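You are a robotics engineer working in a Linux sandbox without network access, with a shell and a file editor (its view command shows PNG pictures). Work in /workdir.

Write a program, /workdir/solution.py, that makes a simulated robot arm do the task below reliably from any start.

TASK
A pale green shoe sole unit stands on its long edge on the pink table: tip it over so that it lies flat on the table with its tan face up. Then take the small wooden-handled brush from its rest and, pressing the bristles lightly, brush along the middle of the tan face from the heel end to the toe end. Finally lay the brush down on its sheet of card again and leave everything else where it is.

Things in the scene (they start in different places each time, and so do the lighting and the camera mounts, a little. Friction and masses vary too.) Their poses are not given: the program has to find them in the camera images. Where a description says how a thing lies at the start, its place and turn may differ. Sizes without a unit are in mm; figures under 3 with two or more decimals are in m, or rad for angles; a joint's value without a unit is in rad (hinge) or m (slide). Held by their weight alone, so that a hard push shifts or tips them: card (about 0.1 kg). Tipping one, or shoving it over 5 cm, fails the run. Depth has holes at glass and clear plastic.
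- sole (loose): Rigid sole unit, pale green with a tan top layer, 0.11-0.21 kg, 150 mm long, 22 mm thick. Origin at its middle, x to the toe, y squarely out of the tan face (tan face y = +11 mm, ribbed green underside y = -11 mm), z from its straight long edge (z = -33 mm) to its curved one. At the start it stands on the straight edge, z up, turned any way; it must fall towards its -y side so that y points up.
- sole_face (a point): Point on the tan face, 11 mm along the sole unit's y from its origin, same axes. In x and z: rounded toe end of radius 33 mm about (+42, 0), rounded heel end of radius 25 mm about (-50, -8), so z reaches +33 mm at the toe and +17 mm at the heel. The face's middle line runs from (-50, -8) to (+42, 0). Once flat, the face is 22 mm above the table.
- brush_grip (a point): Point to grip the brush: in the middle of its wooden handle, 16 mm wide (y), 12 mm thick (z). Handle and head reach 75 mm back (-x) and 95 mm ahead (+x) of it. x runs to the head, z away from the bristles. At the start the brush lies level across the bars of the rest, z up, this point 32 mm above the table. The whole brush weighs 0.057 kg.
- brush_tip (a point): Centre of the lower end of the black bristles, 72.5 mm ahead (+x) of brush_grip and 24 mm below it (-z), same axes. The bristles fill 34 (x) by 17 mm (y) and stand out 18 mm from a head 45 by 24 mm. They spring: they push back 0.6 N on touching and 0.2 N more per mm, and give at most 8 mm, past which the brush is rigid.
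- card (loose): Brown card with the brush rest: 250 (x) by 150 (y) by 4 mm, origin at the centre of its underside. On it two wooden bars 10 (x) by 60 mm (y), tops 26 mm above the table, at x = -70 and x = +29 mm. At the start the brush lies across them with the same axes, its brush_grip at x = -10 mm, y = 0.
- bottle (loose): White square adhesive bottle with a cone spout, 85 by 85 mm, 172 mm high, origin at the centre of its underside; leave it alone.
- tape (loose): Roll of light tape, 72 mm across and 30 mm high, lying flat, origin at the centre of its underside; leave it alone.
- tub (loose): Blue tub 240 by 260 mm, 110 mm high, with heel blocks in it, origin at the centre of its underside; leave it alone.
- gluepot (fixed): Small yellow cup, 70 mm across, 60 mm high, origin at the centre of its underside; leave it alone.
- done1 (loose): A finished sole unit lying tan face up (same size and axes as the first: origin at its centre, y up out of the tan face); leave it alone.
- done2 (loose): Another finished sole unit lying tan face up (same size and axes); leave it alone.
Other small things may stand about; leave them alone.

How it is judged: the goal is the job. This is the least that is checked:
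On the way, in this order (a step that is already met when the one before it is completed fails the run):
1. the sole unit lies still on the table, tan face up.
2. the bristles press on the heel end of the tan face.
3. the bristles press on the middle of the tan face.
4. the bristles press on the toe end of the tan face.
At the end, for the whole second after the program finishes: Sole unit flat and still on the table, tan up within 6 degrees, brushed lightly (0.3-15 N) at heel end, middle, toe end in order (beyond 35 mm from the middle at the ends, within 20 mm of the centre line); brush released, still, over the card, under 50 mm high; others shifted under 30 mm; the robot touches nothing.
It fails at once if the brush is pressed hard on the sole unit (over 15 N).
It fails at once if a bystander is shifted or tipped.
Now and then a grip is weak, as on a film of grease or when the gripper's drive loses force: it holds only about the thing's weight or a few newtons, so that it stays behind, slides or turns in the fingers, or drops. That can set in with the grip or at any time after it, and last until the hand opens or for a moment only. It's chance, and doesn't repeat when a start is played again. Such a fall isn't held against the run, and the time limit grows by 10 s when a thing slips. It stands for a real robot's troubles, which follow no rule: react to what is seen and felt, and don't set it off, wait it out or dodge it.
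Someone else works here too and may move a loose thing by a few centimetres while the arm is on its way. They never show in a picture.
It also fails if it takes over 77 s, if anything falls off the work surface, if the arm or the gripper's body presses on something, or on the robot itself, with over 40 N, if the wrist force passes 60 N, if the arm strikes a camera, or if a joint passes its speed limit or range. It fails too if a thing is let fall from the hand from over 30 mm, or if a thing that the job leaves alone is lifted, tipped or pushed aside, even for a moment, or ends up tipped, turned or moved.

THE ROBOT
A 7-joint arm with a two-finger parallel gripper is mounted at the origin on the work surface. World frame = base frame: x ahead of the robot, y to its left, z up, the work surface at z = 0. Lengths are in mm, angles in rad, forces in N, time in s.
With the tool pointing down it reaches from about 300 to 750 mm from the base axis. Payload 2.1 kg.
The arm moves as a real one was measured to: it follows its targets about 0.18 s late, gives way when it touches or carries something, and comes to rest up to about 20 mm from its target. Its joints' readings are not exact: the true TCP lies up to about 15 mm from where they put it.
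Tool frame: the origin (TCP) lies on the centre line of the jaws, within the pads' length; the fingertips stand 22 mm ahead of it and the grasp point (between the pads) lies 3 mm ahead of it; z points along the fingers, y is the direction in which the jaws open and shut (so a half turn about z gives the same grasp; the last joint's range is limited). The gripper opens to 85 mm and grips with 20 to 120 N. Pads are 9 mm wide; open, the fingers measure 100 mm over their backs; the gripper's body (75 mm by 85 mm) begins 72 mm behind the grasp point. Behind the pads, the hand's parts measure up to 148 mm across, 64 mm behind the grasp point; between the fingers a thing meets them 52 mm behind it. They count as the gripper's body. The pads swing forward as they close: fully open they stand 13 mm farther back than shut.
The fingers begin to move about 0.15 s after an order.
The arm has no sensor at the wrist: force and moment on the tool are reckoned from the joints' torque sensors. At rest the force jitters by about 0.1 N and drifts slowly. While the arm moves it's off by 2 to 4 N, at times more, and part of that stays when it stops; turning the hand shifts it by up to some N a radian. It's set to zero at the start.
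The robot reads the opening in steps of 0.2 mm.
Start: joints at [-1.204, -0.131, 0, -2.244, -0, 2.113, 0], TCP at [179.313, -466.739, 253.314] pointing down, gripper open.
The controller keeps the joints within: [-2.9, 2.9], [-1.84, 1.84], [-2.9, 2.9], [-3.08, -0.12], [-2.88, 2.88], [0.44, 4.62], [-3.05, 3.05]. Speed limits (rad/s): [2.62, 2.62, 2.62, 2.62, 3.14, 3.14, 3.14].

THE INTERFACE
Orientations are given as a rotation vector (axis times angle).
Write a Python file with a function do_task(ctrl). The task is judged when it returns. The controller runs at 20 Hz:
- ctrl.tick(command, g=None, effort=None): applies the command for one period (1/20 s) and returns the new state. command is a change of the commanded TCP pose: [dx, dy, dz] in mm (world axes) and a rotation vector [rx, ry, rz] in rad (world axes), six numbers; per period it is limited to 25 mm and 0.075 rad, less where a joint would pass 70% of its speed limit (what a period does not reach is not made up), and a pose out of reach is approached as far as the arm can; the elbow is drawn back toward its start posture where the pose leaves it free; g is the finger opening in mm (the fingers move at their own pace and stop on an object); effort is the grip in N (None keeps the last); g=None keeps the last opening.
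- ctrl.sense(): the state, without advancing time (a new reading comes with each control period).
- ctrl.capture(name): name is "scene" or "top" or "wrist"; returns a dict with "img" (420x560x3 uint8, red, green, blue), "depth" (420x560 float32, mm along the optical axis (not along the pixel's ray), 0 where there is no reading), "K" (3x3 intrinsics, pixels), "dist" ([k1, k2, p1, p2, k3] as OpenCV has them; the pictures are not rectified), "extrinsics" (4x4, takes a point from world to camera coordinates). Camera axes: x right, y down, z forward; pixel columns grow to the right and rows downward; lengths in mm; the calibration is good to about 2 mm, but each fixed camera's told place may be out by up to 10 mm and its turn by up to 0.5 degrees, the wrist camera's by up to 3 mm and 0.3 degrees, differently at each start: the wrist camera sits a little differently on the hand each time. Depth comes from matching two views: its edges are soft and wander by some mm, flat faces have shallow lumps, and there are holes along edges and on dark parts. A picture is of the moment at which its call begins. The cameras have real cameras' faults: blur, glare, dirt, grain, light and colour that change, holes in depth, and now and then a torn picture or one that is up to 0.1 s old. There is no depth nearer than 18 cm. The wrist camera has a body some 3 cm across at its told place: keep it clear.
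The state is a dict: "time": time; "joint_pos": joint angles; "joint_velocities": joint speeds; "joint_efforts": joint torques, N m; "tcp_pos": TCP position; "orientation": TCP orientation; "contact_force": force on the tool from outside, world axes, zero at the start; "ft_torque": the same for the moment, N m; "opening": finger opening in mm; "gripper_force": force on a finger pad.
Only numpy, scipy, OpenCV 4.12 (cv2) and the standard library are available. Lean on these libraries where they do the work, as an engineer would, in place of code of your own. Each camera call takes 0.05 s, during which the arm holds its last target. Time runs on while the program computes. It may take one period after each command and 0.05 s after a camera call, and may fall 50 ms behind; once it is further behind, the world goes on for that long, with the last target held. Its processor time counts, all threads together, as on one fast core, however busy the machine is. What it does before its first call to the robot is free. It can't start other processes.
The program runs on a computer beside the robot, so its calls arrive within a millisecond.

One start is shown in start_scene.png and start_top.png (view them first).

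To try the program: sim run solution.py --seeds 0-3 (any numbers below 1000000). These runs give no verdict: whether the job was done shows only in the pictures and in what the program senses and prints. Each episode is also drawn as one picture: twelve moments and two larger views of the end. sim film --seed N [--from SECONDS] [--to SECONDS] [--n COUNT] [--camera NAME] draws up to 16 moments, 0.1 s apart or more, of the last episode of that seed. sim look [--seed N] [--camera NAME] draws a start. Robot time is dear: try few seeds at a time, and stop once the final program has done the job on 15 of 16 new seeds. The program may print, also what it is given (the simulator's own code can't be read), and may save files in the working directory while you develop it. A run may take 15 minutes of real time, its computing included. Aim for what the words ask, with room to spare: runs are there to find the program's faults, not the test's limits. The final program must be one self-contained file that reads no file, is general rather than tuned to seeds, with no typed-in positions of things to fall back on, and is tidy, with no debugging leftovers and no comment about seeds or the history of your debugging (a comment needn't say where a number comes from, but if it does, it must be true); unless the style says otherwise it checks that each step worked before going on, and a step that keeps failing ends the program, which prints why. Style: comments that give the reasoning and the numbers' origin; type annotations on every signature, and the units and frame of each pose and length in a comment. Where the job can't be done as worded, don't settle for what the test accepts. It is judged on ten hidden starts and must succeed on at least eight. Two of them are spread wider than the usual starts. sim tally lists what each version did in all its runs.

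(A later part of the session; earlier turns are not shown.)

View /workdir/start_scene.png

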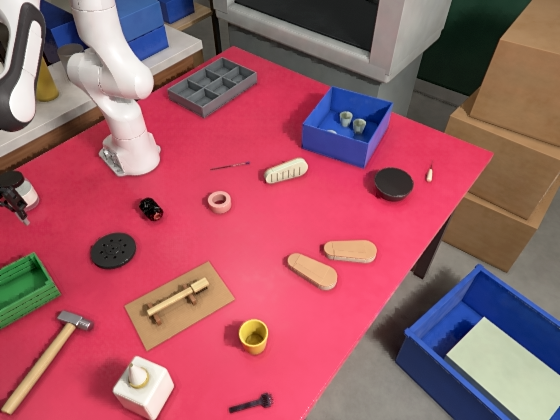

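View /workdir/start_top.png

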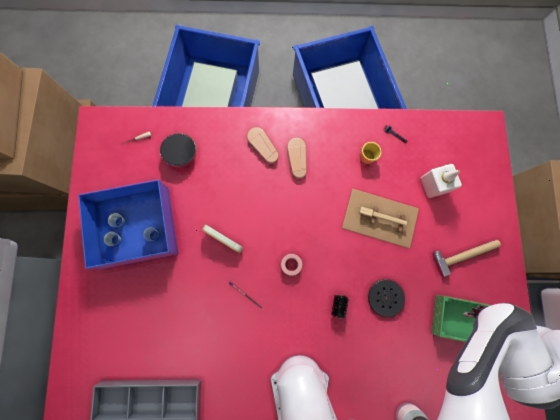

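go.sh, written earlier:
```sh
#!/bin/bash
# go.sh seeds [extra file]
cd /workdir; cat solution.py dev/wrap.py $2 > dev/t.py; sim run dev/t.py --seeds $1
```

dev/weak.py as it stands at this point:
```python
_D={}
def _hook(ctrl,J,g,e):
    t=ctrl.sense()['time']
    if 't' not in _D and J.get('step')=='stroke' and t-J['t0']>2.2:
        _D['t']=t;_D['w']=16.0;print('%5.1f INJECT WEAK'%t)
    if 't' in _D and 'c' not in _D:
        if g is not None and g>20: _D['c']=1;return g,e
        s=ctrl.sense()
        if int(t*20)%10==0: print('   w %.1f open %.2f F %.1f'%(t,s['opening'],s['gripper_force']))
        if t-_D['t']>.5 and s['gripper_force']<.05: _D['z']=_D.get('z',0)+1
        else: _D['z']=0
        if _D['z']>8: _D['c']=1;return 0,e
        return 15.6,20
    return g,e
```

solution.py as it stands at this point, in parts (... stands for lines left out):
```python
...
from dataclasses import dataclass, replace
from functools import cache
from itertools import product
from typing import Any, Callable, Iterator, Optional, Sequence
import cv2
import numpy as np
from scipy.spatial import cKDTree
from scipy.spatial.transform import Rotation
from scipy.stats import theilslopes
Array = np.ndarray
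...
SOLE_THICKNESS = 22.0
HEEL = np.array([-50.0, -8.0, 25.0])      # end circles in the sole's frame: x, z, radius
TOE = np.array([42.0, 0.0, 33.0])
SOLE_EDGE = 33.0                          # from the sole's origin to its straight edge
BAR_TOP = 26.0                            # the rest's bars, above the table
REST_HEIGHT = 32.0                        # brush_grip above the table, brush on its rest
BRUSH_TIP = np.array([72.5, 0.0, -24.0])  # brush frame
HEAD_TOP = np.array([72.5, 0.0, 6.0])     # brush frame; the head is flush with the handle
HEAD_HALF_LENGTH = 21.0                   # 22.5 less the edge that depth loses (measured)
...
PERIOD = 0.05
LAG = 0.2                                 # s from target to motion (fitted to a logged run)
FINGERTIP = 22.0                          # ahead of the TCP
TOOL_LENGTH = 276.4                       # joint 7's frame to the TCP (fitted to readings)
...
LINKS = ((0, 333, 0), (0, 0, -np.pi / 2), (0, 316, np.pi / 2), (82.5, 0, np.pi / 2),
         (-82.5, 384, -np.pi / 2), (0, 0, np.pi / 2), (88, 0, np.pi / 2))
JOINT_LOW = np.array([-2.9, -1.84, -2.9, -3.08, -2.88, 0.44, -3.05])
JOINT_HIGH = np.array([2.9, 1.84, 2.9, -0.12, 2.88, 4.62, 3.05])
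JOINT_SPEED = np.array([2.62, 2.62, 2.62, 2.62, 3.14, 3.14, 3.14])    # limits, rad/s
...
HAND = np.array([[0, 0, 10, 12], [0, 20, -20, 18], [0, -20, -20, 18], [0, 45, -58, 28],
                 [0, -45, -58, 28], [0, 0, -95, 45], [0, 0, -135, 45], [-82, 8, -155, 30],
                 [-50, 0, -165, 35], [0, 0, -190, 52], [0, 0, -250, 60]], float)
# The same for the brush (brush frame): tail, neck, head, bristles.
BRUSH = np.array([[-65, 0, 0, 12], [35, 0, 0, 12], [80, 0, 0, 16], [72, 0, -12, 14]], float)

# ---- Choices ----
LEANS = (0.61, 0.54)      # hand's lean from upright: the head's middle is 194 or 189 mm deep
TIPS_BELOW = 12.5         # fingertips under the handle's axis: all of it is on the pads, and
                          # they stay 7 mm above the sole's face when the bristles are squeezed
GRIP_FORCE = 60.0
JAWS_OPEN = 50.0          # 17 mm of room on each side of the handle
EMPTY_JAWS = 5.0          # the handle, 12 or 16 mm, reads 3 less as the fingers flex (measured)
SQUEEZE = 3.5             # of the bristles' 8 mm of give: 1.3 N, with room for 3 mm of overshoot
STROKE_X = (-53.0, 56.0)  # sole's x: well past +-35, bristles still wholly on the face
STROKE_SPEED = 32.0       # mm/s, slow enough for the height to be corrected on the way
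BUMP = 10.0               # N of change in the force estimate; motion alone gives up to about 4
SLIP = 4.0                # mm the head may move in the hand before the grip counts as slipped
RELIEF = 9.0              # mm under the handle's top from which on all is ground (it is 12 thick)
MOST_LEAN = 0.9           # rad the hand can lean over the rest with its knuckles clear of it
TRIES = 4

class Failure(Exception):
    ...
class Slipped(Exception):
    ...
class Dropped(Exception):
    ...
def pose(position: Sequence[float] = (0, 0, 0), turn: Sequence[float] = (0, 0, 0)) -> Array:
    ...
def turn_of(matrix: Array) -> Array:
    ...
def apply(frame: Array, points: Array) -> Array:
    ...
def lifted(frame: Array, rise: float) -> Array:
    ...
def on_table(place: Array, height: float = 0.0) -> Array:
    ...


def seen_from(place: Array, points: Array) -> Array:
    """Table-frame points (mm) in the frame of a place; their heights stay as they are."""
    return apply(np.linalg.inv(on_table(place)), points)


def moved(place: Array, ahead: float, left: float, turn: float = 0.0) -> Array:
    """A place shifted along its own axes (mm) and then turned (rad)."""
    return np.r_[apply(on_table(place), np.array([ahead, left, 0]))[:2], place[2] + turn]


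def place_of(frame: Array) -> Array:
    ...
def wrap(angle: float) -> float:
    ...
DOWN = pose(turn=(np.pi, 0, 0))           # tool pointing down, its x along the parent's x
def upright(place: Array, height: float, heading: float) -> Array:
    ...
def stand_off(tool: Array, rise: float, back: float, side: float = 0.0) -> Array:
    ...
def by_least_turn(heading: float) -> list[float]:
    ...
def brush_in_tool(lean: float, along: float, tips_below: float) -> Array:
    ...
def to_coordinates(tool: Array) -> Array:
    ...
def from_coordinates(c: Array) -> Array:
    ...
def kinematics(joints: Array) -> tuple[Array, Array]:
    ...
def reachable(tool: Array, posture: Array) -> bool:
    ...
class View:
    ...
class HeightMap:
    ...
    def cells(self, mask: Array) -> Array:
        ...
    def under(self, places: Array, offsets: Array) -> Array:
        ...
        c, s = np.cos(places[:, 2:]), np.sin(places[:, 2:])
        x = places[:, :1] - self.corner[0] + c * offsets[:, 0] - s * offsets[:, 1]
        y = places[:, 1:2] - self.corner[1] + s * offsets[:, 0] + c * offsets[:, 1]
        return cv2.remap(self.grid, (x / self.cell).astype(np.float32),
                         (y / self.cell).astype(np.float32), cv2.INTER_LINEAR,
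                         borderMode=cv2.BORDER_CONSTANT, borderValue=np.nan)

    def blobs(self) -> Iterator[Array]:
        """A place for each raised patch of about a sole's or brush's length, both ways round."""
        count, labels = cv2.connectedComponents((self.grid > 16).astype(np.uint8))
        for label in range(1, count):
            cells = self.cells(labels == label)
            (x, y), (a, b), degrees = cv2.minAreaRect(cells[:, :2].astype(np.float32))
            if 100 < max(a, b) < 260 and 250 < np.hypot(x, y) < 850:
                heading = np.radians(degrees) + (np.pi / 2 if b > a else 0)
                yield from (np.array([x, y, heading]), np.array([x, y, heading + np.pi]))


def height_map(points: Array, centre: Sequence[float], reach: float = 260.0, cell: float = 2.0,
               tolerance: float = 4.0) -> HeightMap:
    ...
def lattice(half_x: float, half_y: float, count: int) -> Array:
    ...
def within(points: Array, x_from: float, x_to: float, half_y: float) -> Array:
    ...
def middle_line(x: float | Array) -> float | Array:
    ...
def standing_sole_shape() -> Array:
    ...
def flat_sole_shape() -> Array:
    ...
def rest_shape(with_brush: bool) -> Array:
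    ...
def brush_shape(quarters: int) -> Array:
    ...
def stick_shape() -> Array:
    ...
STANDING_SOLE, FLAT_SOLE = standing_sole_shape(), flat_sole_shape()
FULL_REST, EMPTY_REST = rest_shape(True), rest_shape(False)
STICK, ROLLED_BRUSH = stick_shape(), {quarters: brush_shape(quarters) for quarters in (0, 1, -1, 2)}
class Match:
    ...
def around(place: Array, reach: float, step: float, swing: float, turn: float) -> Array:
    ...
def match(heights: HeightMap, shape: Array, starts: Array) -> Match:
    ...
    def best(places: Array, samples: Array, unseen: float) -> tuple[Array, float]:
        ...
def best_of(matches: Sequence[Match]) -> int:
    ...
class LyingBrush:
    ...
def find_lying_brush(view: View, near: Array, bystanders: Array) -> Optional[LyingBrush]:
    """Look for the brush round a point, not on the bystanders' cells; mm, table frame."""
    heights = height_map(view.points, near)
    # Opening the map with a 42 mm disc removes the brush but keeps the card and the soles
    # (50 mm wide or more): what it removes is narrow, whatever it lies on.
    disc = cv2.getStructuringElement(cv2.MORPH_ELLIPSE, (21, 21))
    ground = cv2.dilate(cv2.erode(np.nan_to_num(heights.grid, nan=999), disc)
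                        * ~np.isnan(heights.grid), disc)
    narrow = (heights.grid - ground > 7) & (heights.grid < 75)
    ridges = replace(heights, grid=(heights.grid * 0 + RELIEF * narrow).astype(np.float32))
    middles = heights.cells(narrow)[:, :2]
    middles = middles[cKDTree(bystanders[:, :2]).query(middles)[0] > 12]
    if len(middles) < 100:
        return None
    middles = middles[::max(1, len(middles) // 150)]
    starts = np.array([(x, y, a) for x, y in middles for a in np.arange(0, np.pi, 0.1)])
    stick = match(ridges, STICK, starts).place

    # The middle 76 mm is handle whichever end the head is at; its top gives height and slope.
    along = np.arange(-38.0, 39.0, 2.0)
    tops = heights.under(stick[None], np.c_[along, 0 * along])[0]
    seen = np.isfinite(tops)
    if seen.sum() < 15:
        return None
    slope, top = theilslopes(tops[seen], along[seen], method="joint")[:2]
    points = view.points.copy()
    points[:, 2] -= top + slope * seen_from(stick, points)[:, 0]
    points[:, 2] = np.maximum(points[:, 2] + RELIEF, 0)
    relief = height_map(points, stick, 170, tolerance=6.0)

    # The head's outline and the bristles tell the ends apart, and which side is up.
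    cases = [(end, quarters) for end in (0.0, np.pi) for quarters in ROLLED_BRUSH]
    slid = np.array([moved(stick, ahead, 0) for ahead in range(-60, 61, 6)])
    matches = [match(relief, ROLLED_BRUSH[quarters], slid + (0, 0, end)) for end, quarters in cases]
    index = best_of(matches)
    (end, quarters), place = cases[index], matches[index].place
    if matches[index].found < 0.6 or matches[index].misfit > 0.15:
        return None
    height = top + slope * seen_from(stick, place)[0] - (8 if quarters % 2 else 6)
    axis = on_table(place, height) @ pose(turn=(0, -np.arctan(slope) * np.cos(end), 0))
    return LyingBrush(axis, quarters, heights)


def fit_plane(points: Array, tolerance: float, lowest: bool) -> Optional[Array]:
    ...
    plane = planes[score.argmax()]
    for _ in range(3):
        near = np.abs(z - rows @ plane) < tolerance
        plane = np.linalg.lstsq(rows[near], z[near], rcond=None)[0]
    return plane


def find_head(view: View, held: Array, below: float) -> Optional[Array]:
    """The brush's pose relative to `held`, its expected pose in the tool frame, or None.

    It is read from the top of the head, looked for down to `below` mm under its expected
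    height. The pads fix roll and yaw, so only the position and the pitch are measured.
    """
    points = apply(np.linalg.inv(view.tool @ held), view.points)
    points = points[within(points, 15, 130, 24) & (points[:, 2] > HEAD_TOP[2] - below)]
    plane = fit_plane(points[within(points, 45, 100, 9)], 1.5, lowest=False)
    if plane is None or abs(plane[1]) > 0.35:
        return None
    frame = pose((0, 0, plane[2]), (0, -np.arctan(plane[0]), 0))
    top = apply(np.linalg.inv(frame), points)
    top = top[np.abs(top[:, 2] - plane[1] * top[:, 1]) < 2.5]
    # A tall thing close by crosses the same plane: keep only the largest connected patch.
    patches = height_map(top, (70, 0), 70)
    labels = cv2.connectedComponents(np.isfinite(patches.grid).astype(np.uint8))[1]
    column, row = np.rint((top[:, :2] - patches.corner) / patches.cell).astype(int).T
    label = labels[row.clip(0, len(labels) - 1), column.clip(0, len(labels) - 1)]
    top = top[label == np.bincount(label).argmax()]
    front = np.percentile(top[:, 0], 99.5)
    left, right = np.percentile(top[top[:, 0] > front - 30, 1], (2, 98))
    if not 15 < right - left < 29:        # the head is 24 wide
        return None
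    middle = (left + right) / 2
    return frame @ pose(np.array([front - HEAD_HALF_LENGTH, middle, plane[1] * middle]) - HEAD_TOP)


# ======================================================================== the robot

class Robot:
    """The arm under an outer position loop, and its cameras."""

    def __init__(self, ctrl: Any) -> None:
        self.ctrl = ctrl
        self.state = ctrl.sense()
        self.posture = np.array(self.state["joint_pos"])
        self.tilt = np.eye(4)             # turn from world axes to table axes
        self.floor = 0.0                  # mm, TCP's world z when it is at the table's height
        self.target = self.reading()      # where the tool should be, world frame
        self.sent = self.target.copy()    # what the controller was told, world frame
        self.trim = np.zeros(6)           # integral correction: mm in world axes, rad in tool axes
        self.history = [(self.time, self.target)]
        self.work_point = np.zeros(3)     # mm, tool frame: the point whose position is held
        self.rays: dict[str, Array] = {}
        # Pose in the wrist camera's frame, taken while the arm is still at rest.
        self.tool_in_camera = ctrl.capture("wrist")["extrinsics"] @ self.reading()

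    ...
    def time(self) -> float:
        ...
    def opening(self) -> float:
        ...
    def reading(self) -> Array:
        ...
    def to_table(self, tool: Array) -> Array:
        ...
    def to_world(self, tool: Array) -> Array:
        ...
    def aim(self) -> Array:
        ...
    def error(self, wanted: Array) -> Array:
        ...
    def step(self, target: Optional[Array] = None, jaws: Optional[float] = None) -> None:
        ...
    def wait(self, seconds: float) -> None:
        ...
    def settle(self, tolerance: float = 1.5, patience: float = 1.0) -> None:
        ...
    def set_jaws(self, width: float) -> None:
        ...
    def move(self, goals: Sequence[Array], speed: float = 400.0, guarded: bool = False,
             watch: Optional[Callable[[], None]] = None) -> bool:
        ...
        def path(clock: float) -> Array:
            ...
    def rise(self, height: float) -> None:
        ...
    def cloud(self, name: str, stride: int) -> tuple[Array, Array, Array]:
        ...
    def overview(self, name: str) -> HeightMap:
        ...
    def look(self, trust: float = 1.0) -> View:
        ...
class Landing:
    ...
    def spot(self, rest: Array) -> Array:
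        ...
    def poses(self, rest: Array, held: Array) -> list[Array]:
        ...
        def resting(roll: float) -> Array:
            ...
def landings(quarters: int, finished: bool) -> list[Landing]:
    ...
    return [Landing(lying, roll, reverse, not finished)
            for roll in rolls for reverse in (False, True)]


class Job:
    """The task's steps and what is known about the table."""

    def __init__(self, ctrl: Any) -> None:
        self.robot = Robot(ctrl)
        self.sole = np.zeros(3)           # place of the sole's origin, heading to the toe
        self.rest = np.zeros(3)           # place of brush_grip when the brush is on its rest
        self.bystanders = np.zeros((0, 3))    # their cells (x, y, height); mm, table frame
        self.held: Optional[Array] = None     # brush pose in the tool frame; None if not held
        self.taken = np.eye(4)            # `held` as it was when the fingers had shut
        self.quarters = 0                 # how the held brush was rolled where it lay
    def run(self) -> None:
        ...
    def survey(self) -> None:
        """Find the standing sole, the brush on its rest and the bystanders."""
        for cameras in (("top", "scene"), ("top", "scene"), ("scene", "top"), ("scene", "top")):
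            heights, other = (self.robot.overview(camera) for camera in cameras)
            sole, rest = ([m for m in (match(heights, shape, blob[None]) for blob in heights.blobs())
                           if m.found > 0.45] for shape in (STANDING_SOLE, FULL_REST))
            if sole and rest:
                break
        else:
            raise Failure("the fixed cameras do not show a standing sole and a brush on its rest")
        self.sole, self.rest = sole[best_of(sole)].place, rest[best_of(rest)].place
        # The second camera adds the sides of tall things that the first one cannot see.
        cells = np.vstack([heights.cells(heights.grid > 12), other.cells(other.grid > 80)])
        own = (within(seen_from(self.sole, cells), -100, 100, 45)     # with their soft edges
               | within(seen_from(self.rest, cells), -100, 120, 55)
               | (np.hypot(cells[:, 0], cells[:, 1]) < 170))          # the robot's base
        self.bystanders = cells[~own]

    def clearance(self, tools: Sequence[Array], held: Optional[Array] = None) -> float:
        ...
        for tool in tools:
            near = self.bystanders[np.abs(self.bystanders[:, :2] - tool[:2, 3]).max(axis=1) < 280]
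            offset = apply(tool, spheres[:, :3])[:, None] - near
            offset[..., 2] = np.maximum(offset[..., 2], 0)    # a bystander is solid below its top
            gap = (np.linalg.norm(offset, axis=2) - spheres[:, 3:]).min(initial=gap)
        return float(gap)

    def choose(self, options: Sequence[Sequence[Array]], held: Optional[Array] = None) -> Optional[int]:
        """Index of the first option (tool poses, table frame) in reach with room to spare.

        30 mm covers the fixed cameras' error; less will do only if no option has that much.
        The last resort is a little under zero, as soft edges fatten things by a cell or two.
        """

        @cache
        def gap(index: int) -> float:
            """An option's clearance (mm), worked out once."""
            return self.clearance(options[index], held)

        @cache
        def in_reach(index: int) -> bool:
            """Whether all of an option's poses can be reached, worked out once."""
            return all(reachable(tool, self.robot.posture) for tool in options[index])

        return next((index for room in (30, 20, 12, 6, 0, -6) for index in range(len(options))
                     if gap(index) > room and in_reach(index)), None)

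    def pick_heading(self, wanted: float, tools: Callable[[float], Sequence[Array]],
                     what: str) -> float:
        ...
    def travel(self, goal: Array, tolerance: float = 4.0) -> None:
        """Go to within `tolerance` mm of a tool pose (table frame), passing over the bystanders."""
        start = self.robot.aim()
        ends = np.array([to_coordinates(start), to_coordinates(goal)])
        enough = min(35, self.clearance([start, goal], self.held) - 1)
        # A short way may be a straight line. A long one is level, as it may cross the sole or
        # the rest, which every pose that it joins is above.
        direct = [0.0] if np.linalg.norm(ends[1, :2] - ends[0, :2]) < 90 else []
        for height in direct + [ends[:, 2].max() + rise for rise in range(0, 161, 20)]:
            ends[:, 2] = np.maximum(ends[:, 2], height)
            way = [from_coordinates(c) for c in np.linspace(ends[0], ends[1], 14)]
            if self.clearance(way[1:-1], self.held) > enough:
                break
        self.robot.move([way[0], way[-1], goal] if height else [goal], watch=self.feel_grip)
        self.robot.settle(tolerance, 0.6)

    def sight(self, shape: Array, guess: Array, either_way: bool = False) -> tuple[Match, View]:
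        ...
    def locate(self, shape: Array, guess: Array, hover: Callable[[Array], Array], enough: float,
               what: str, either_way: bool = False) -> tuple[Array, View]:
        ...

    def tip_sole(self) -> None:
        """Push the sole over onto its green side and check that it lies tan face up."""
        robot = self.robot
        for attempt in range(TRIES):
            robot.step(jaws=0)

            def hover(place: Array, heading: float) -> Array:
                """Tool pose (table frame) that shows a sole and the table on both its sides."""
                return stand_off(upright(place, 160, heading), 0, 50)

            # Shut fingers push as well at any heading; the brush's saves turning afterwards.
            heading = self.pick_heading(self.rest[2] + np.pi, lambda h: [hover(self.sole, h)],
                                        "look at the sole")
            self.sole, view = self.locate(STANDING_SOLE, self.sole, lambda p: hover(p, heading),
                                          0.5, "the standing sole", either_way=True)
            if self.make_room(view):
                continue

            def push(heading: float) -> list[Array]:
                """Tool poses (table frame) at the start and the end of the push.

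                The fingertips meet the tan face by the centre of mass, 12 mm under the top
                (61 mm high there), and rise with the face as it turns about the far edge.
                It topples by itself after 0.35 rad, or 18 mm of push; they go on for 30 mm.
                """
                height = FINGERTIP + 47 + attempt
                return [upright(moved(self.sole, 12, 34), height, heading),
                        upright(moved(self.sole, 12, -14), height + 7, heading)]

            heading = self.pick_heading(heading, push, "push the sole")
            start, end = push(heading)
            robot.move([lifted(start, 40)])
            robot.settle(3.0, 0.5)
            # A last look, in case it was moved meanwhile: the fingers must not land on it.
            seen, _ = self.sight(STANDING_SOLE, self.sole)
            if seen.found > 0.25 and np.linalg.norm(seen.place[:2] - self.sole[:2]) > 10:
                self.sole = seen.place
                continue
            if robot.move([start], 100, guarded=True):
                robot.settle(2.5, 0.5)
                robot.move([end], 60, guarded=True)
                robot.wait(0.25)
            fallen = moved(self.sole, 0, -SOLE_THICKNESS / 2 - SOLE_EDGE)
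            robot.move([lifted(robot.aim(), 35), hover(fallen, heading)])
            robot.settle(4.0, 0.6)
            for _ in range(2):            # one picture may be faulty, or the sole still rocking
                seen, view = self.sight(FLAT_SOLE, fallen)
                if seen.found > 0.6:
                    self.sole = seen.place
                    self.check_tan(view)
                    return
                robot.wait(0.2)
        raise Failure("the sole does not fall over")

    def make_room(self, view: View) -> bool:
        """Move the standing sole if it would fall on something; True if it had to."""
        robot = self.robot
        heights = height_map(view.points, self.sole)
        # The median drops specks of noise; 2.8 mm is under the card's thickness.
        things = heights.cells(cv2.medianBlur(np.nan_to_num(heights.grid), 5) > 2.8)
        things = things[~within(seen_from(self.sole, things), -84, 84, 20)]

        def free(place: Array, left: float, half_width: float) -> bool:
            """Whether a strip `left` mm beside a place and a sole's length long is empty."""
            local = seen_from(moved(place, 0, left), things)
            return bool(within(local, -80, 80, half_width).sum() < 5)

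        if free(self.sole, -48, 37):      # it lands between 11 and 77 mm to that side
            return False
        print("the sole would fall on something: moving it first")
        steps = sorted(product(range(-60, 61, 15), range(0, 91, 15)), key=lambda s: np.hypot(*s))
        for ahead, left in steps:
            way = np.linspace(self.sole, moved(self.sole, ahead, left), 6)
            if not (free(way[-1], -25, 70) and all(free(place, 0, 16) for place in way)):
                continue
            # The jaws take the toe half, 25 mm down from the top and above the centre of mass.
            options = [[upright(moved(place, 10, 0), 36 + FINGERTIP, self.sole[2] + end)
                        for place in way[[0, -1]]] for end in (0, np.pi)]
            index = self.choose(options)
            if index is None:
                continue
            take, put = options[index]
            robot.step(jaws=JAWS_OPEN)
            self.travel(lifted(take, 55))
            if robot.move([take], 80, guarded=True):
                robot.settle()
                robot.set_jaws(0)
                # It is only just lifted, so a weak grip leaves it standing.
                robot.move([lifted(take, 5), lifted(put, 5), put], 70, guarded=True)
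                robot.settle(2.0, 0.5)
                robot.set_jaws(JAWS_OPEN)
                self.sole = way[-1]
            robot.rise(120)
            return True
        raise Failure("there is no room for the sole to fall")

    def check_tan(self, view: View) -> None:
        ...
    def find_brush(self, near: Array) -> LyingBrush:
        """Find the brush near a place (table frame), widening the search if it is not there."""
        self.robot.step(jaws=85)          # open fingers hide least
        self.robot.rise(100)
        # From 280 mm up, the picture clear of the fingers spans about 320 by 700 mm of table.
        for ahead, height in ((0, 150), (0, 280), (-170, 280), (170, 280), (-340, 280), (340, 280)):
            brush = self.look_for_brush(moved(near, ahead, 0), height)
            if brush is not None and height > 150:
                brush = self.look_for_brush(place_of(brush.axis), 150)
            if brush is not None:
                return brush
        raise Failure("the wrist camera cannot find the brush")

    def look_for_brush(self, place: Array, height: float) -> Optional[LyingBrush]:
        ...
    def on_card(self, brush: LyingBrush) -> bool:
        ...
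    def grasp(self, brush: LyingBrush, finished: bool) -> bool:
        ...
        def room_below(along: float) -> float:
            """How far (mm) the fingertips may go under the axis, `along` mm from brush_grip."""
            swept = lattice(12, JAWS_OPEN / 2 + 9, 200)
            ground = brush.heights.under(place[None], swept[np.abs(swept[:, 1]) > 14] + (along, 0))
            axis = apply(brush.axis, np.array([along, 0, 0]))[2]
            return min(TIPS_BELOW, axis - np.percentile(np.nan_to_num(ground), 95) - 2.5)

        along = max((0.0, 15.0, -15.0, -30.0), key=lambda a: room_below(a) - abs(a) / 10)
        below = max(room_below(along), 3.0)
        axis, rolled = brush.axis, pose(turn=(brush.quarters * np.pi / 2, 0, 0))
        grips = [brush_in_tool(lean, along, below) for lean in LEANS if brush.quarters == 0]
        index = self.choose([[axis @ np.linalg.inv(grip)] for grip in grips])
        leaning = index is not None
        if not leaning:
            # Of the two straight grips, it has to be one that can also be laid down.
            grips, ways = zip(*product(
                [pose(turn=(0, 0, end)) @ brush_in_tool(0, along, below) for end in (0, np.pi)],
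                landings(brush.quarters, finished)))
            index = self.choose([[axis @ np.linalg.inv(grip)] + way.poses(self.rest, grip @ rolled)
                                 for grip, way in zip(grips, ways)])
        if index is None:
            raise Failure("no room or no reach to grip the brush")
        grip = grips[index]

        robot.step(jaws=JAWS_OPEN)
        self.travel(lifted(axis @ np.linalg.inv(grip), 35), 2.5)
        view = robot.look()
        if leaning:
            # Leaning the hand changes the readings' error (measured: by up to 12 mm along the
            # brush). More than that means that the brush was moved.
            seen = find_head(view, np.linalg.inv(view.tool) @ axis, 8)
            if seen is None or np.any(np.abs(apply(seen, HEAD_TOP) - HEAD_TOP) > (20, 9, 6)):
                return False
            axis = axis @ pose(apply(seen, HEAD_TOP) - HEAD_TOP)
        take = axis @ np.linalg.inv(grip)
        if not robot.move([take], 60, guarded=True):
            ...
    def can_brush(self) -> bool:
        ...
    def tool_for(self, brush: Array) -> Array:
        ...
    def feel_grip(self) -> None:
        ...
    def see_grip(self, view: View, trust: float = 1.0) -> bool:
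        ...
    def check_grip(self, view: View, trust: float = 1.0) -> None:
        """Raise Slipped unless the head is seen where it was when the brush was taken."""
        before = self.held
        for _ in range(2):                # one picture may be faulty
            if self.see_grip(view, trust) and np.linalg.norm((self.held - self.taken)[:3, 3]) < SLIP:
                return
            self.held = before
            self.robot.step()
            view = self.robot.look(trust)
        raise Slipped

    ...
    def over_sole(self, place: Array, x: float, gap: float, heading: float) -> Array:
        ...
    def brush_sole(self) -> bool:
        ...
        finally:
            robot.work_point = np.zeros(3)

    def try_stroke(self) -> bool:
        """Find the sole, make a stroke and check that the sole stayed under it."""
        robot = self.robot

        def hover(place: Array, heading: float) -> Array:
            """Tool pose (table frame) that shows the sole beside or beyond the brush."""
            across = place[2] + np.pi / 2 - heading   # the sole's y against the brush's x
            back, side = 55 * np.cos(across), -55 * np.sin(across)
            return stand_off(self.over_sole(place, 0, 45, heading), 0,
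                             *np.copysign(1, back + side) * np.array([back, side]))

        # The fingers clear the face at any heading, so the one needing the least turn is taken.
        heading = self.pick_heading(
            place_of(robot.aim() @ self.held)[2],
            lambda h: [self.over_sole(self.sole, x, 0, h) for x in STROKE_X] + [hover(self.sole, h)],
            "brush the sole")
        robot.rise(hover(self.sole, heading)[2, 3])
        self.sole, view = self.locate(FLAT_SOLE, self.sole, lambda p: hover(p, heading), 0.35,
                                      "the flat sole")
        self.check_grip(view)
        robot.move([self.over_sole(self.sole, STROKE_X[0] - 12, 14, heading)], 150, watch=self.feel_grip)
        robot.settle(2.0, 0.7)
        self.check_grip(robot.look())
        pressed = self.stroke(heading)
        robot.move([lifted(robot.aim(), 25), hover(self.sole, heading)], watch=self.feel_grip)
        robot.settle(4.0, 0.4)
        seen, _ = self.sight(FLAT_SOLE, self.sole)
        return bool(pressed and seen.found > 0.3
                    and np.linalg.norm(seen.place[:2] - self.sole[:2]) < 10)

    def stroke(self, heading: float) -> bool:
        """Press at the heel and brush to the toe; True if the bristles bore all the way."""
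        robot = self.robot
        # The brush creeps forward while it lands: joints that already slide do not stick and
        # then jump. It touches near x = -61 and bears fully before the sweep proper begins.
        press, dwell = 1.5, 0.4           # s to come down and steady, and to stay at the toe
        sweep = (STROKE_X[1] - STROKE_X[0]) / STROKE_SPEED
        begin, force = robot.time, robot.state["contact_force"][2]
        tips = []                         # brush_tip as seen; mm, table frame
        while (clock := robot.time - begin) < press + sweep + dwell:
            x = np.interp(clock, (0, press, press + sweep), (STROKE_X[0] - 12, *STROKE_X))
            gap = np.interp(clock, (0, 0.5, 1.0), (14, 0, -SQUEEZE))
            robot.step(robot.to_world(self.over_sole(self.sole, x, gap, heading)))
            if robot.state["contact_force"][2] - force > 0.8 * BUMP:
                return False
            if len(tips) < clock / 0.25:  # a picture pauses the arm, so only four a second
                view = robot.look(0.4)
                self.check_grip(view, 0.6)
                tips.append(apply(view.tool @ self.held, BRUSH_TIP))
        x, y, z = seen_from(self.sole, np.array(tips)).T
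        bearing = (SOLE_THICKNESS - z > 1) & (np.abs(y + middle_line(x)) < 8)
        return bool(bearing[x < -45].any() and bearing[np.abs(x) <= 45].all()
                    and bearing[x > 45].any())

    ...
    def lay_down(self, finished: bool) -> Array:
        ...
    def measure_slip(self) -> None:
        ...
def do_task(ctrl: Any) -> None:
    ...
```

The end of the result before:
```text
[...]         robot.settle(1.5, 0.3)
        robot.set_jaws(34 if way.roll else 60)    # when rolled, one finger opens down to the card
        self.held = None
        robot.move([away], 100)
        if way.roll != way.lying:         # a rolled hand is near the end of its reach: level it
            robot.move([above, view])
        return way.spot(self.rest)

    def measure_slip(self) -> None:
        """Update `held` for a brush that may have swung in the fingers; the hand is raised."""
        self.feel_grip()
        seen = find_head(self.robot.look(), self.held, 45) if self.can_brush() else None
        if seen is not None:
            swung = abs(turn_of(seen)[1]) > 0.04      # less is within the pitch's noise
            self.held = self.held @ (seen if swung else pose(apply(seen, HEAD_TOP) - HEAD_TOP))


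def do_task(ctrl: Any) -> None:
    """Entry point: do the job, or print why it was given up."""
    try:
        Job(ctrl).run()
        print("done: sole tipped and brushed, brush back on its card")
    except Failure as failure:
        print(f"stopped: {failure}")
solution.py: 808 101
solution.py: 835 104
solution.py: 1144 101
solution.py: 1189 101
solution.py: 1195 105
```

```bash
cd /workdir; python3 - <<'E'
s=open('solution.py').read()
def rep(a,b):
    global s
    assert s.count(a)==1,(s.count(a),a)
    s=s.replace(a,b)
rep('''        self.robot.step(jaws=85)          # open fingers hide least
        self.robot.rise(100)
''','''        self.robot.rise(100)
        self.robot.step(jaws=85)          # open fingers hide least
''')
rep('''    def blobs(self) -> Iterator[Array]:
        """A place for each raised patch of about a sole's or brush's length, both ways round."""
        count, labels = cv2.connectedComponents((self.grid > 16).astype(np.uint8))
''','''    def blobs(self, level: float) -> Iterator[Array]:
        """Places, both ways round, of patches over `level` mm and about a sole's length."""
        count, labels = cv2.connectedComponents((self.grid > level).astype(np.uint8))
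''')
rep('''        for cameras in (("top", "scene"), ("top", "scene"), ("scene", "top"), ("scene", "top")):
            heights, other = (self.robot.overview(camera) for camera in cameras)
            sole, rest = ([m for m in (match(heights, shape, blob[None]) for blob in heights.blobs())
                           if m.found > 0.45] for shape in (STANDING_SOLE, FULL_REST))
''','''        # The higher levels (mm) part the two from lower things that they almost touch.
        for cameras, levels in product((("top", "scene"), ("scene", "top")), ([16], [16, 27, 42])):
            heights, other = (self.robot.overview(camera) for camera in cameras)
            blobs = [blob for level in levels for blob in heights.blobs(level)]
            sole, rest = ([m for m in (match(heights, shape, blob[None]) for blob in blobs)
                           if m.found > 0.45] for shape in (STANDING_SOLE, FULL_REST))
''')
rep("    def choose(self, options: Sequence[Sequence[Array]], held: Optional[Array] = None) -> Optional[int]:","    def choose(self, options: Sequence[Sequence[Array]],\n               held: Optional[Array] = None) -> Optional[int]:")
rep('''            if self.see_grip(view, trust) and np.linalg.norm((self.held - self.taken)[:3, 3]) < SLIP:
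''','''            seen = self.see_grip(view, trust)
            if seen and np.linalg.norm((self.held - self.taken)[:3, 3]) < SLIP:
''')
rep('''            lambda h: [self.over_sole(self.sole, x, 0, h) for x in STROKE_X] + [hover(self.sole, h)],
''','''            lambda h: [hover(self.sole, h), *(self.over_sole(self.sole, x, 0, h) for x in STROKE_X)],
'''.replace("lambda h: [hover(self.sole, h), *(","lambda h: [hover(self.sole, h),\n                       *("))
rep("robot.move([self.over_sole(self.sole, STROKE_X[0] - 12, 14, heading)], 150, watch=self.feel_grip)","robot.move([self.over_sole(self.sole, *STROKE_ENTRY, heading)], 150, watch=self.feel_grip)")
rep("(STROKE_X[0] - 12, *STROKE_X)","(STROKE_ENTRY[0], *STROKE_X)")
rep("(14, 0, -SQUEEZE)","(STROKE_ENTRY[1], 0, -SQUEEZE)")
rep("STROKE_SPEED = 32.0 ","STROKE_ENTRY = (-65.0, 14.0)  # sole's x and height over the face from which the bristles land\nSTROKE_SPEED = 32.0 ")
rep("then jump. It touches near x = -61 and bears fully before the sweep proper begins.","then jump. It touches near x = -60, on the heel end, before the sweep proper begins.")
rep("they stay 7 mm above","they stay 8 mm above")
rep("12 mm under the top\n","14 mm under the top\n")
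rep("# The jaws take the toe half, 25 mm down from the top and above the centre of mass.","# The jaws take it over its centre of mass, with their tips 25 mm under the top.")
rep('''            # Leaning the hand changes the readings' error (measured: by up to 12 mm along the
            # brush). More than that means that the brush was moved.
''','''            # The leaning hand sees the head up to 12 mm along and 3 mm across from where the
            # upright one did (measured). Much more than that means that the brush was moved.
''')
rep('''        # A short way may be a straight line. A long one is level, as it may cross the sole or
        # the rest, which every pose that it joins is above.
''','''        # A short way may be a straight line. A long one may cross the sole or the rest, which
        # are not in the map, so it is level and at least as high as its higher end.
''')
rep('''def moved(place: Array, ahead: float, left: float, turn: float = 0.0) -> Array:''','''def moved(place: Array, ahead: float, left: float, turn: float = 0.0) -> Array:''')
rep('''            def hover(place: Array, heading: float) -> Array:
                """Tool pose (table frame) that shows a sole and the table on both its sides."""
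                return stand_off(upright(place, 160, heading), 0, 50)

''','')
rep('''            robot.step(jaws=0)

            # Shut''','''            robot.step(jaws=0)
            # Shut''')
rep('''        robot = self.robot
        for attempt in range(TRIES):
''','''        robot = self.robot

        def hover(place: Array, heading: float) -> Array:
            """Tool pose (table frame) that shows a sole and the table on both its sides."""
            return stand_off(upright(place, 160, heading), 0, 50)

        for attempt in range(TRIES):
''')
rep('''        if free(self.sole, -48, 37):''','''        if free(self.sole, -48, 37):''')
rep('''    matches = [match(relief, ROLLED''','''    matches = [match(relief, ROLLED''')
rep('''def find_head(view''','''def find_head(view''')
rep('''class Robot:
''','''class Robot:
''')
rep('''    def __init__(self, ctrl: Any) -> None:
        self.ctrl = ctrl
''','''    def __init__(self, ctrl: Any) -> None:
        self.ctrl = ctrl
''')
rep("self.history = [(self.time, self.target)]","self.history = [(self.time, self.target)]     # the targets of the last LAG s")
open('solution.py','w').write(s)
E
awk 'length>100{print FNR" "length}' solution.py; sed -i 's/return 15.6,20/return 15.88,20/; s/%10==0/%20==0/' dev/weak.py; dev/go.sh 21,25 dev/weak.py | grep -vE "tip_sole|survey|data/|picture|STANDING|max trim" | cut -c1-200
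```

```text
seed 21: ran (56.37 s, 1.87 s of it while the program computed)
  peaks (forces smoothed over 0.04 s; joint_speed as a share of its limit): {'wrist_N': 3.55, 'joint_speed': 0.35}
  printed:
      8.7    FLAT_SOLE [491.06  92.84   2.84] mis 0.03 found 0.94 floor 8.5
      8.7 find_brush
     11.0    brush (array([ 466.5 , -209.77,    1.57]), 32.2, 0.0, 0) [(0.85, 0.02), (0.78, 0.05), (0.69, 0.08)]
     11.0 grasp
     13.3    head [-4.01  1.51 -0.23] pitch -0.015 tipz 8.0 open 50.0
     16.1 brush_sole
     18.1    FLAT_SOLE [484.56  85.34   2.84] mis 0.04 found 0.56 floor 5.5
     19.7 stroke
     22.0 INJECT WEAK
       w 22.0 open 12.87 F 61.1
    the brush has moved in the fingers: putting it back for a new grip
     22.6 lay_down
       w 23.0 open 15.82 F 2.1
     23.2    head [-0.7   1.34  7.07] pitch -0.104 tipz 63.2 open 15.8
       w 24.0 open 15.82 F 2.1
     24.9    EMPTY_REST [ 464.   -210.77    1.56] mis 0.04 found 0.61 floor 6.1
     25.0    head [-0.83  0.98  7.12] pitch 0.001 tipz 77.3 open 15.8
       w 25.0 open 15.82 F 2.1
       w 26.0 open 15.82 F 2.1
       w 27.0 open 15.82 F 2.1
     28.9 find_brush
     31.3    brush (array([ 463.61, -204.77,    1.57]), 32.3, -0.0, 0) [(0.87, 0.02), (0.74, 0.07), (0.77, 0.09)]
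     31.3 grasp
     33.2    head [-5.3   0.46 -0.15] pitch -0.012 tipz 8.0 open 50.0
     36.0 brush_sole
     38.0    FLAT_SOLE [485.06  85.34   2.84] mis 0.04 found 0.63 floor 5.5
     39.7 stroke
     46.5    FLAT_SOLE [485.06  85.34   2.82] mis 0.04 found 0.65 floor 5.7
     46.5 lay_down
     48.2    EMPTY_REST [ 462.5  -211.77    1.56] mis 0.04 found 0.57 floor 5.6
     52.2 find_brush
     54.7    brush (array([ 463.49, -204.27,    1.56]), 32.4, -0.0, 0) [(0.88, 0.03), (0.79, 0.07), (0.7, 0.08)]
    done: sole tipped and brushed, brush back on its card
     54.7 squeeze [-12.  -11.7  -8.7  -2.6   1.8   3.9   5.6   5.3   4.5   4.   -1.5  -1.6 -12.4 -12.   -7.8  -0.1   1.7   4.1   5.7   5.5   4.5   4.1   3.9   3.8   3.5   3.4   3.4   3.3   3.3   3.3  
       3. ]
seed 25: ran (57.34 s, 1.59 s of it while the program computed)
  peaks (forces smoothed over 0.04 s; joint_speed as a share of its limit): {'wrist_N': 3.31, 'joint_speed': 0.41}
  printed:
      9.4    FLAT_SOLE [432.9   91.2    5.37] mis 0.04 found 0.93 floor 9.0
      9.4 find_brush
     11.3    brush (array([ 508.72, -194.77,    1.81]), 32.0, -0.0, 0) [(0.87, 0.03), (0.77, 0.07), (0.77, 0.09)]
     11.3 grasp
     13.6    head [-2.16  2.3  -0.1 ] pitch -0.013 tipz 7.8 open 50.0
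     16.5 brush_sole
     18.8    FLAT_SOLE [430.9   86.7    5.35] mis 0.04 found 0.87 floor 4.4
     20.0 stroke
     22.2 INJECT WEAK
    the brush has moved in the fingers: putting it back for a new grip
     22.8 lay_down
       w 23.0 open 15.82 F 2.1
     23.4    head [-1.27  1.48 -9.93] pitch 0.128 tipz 39.5 open 15.8
       w 24.0 open 15.82 F 2.1
       w 25.0 open 15.82 F 2.1
     25.5    EMPTY_REST [ 504.22 -195.27    1.81] mis 0.04 found 0.38 floor 4.3
     25.6    head [ -0.82   1.31 -10.03] pitch -0.001 tipz 77.8 open 15.8
       w 26.0 open 15.82 F 2.1
       w 27.0 open 15.82 F 2.1
       w 28.0 open 15.82 F 2.1
     29.4 find_brush
     32.2    brush (array([ 505.91, -189.84,    1.83]), 32.1, 0.0, 0) [(0.87, 0.03), (0.76, 0.06), (0.72, 0.08)]
     32.2 grasp
     34.4    head [-4.41  1.25 -0.37] pitch -0.009 tipz 7.8 open 50.0
     37.2 brush_sole
     39.5    FLAT_SOLE [430.9   86.2    5.35] mis 0.04 found 0.89 floor 4.3
     40.7 stroke
     47.4    FLAT_SOLE [430.9  87.2   5.3] mis 0.04 found 0.89 floor 4.4
     47.4 lay_down
     49.1    EMPTY_REST [ 505.72 -194.77    1.83] mis 0.04 found 0.71 floor 5.3
     53.1 find_brush
     55.7    brush (array([ 502.58, -186.29,    1.81]), 32.0, 0.0, 0) [(0.85, 0.03), (0.79, 0.07), (0.67, 0.08)]
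    done: sole tipped and brushed, brush back on its card
     55.7 squeeze [-13.7 -12.8  -5.    1.5   1.4   2.7   3.8   3.7   3.1   3.6  -1.1  -1.2 -13.8 -13.8  -4.9   1.6   1.4   2.5   3.9   3.8   3.3   3.7   3.8   3.7   3.6   3.6   3.6   3.6   3.6   3.6  
       4.1]
2 run
```

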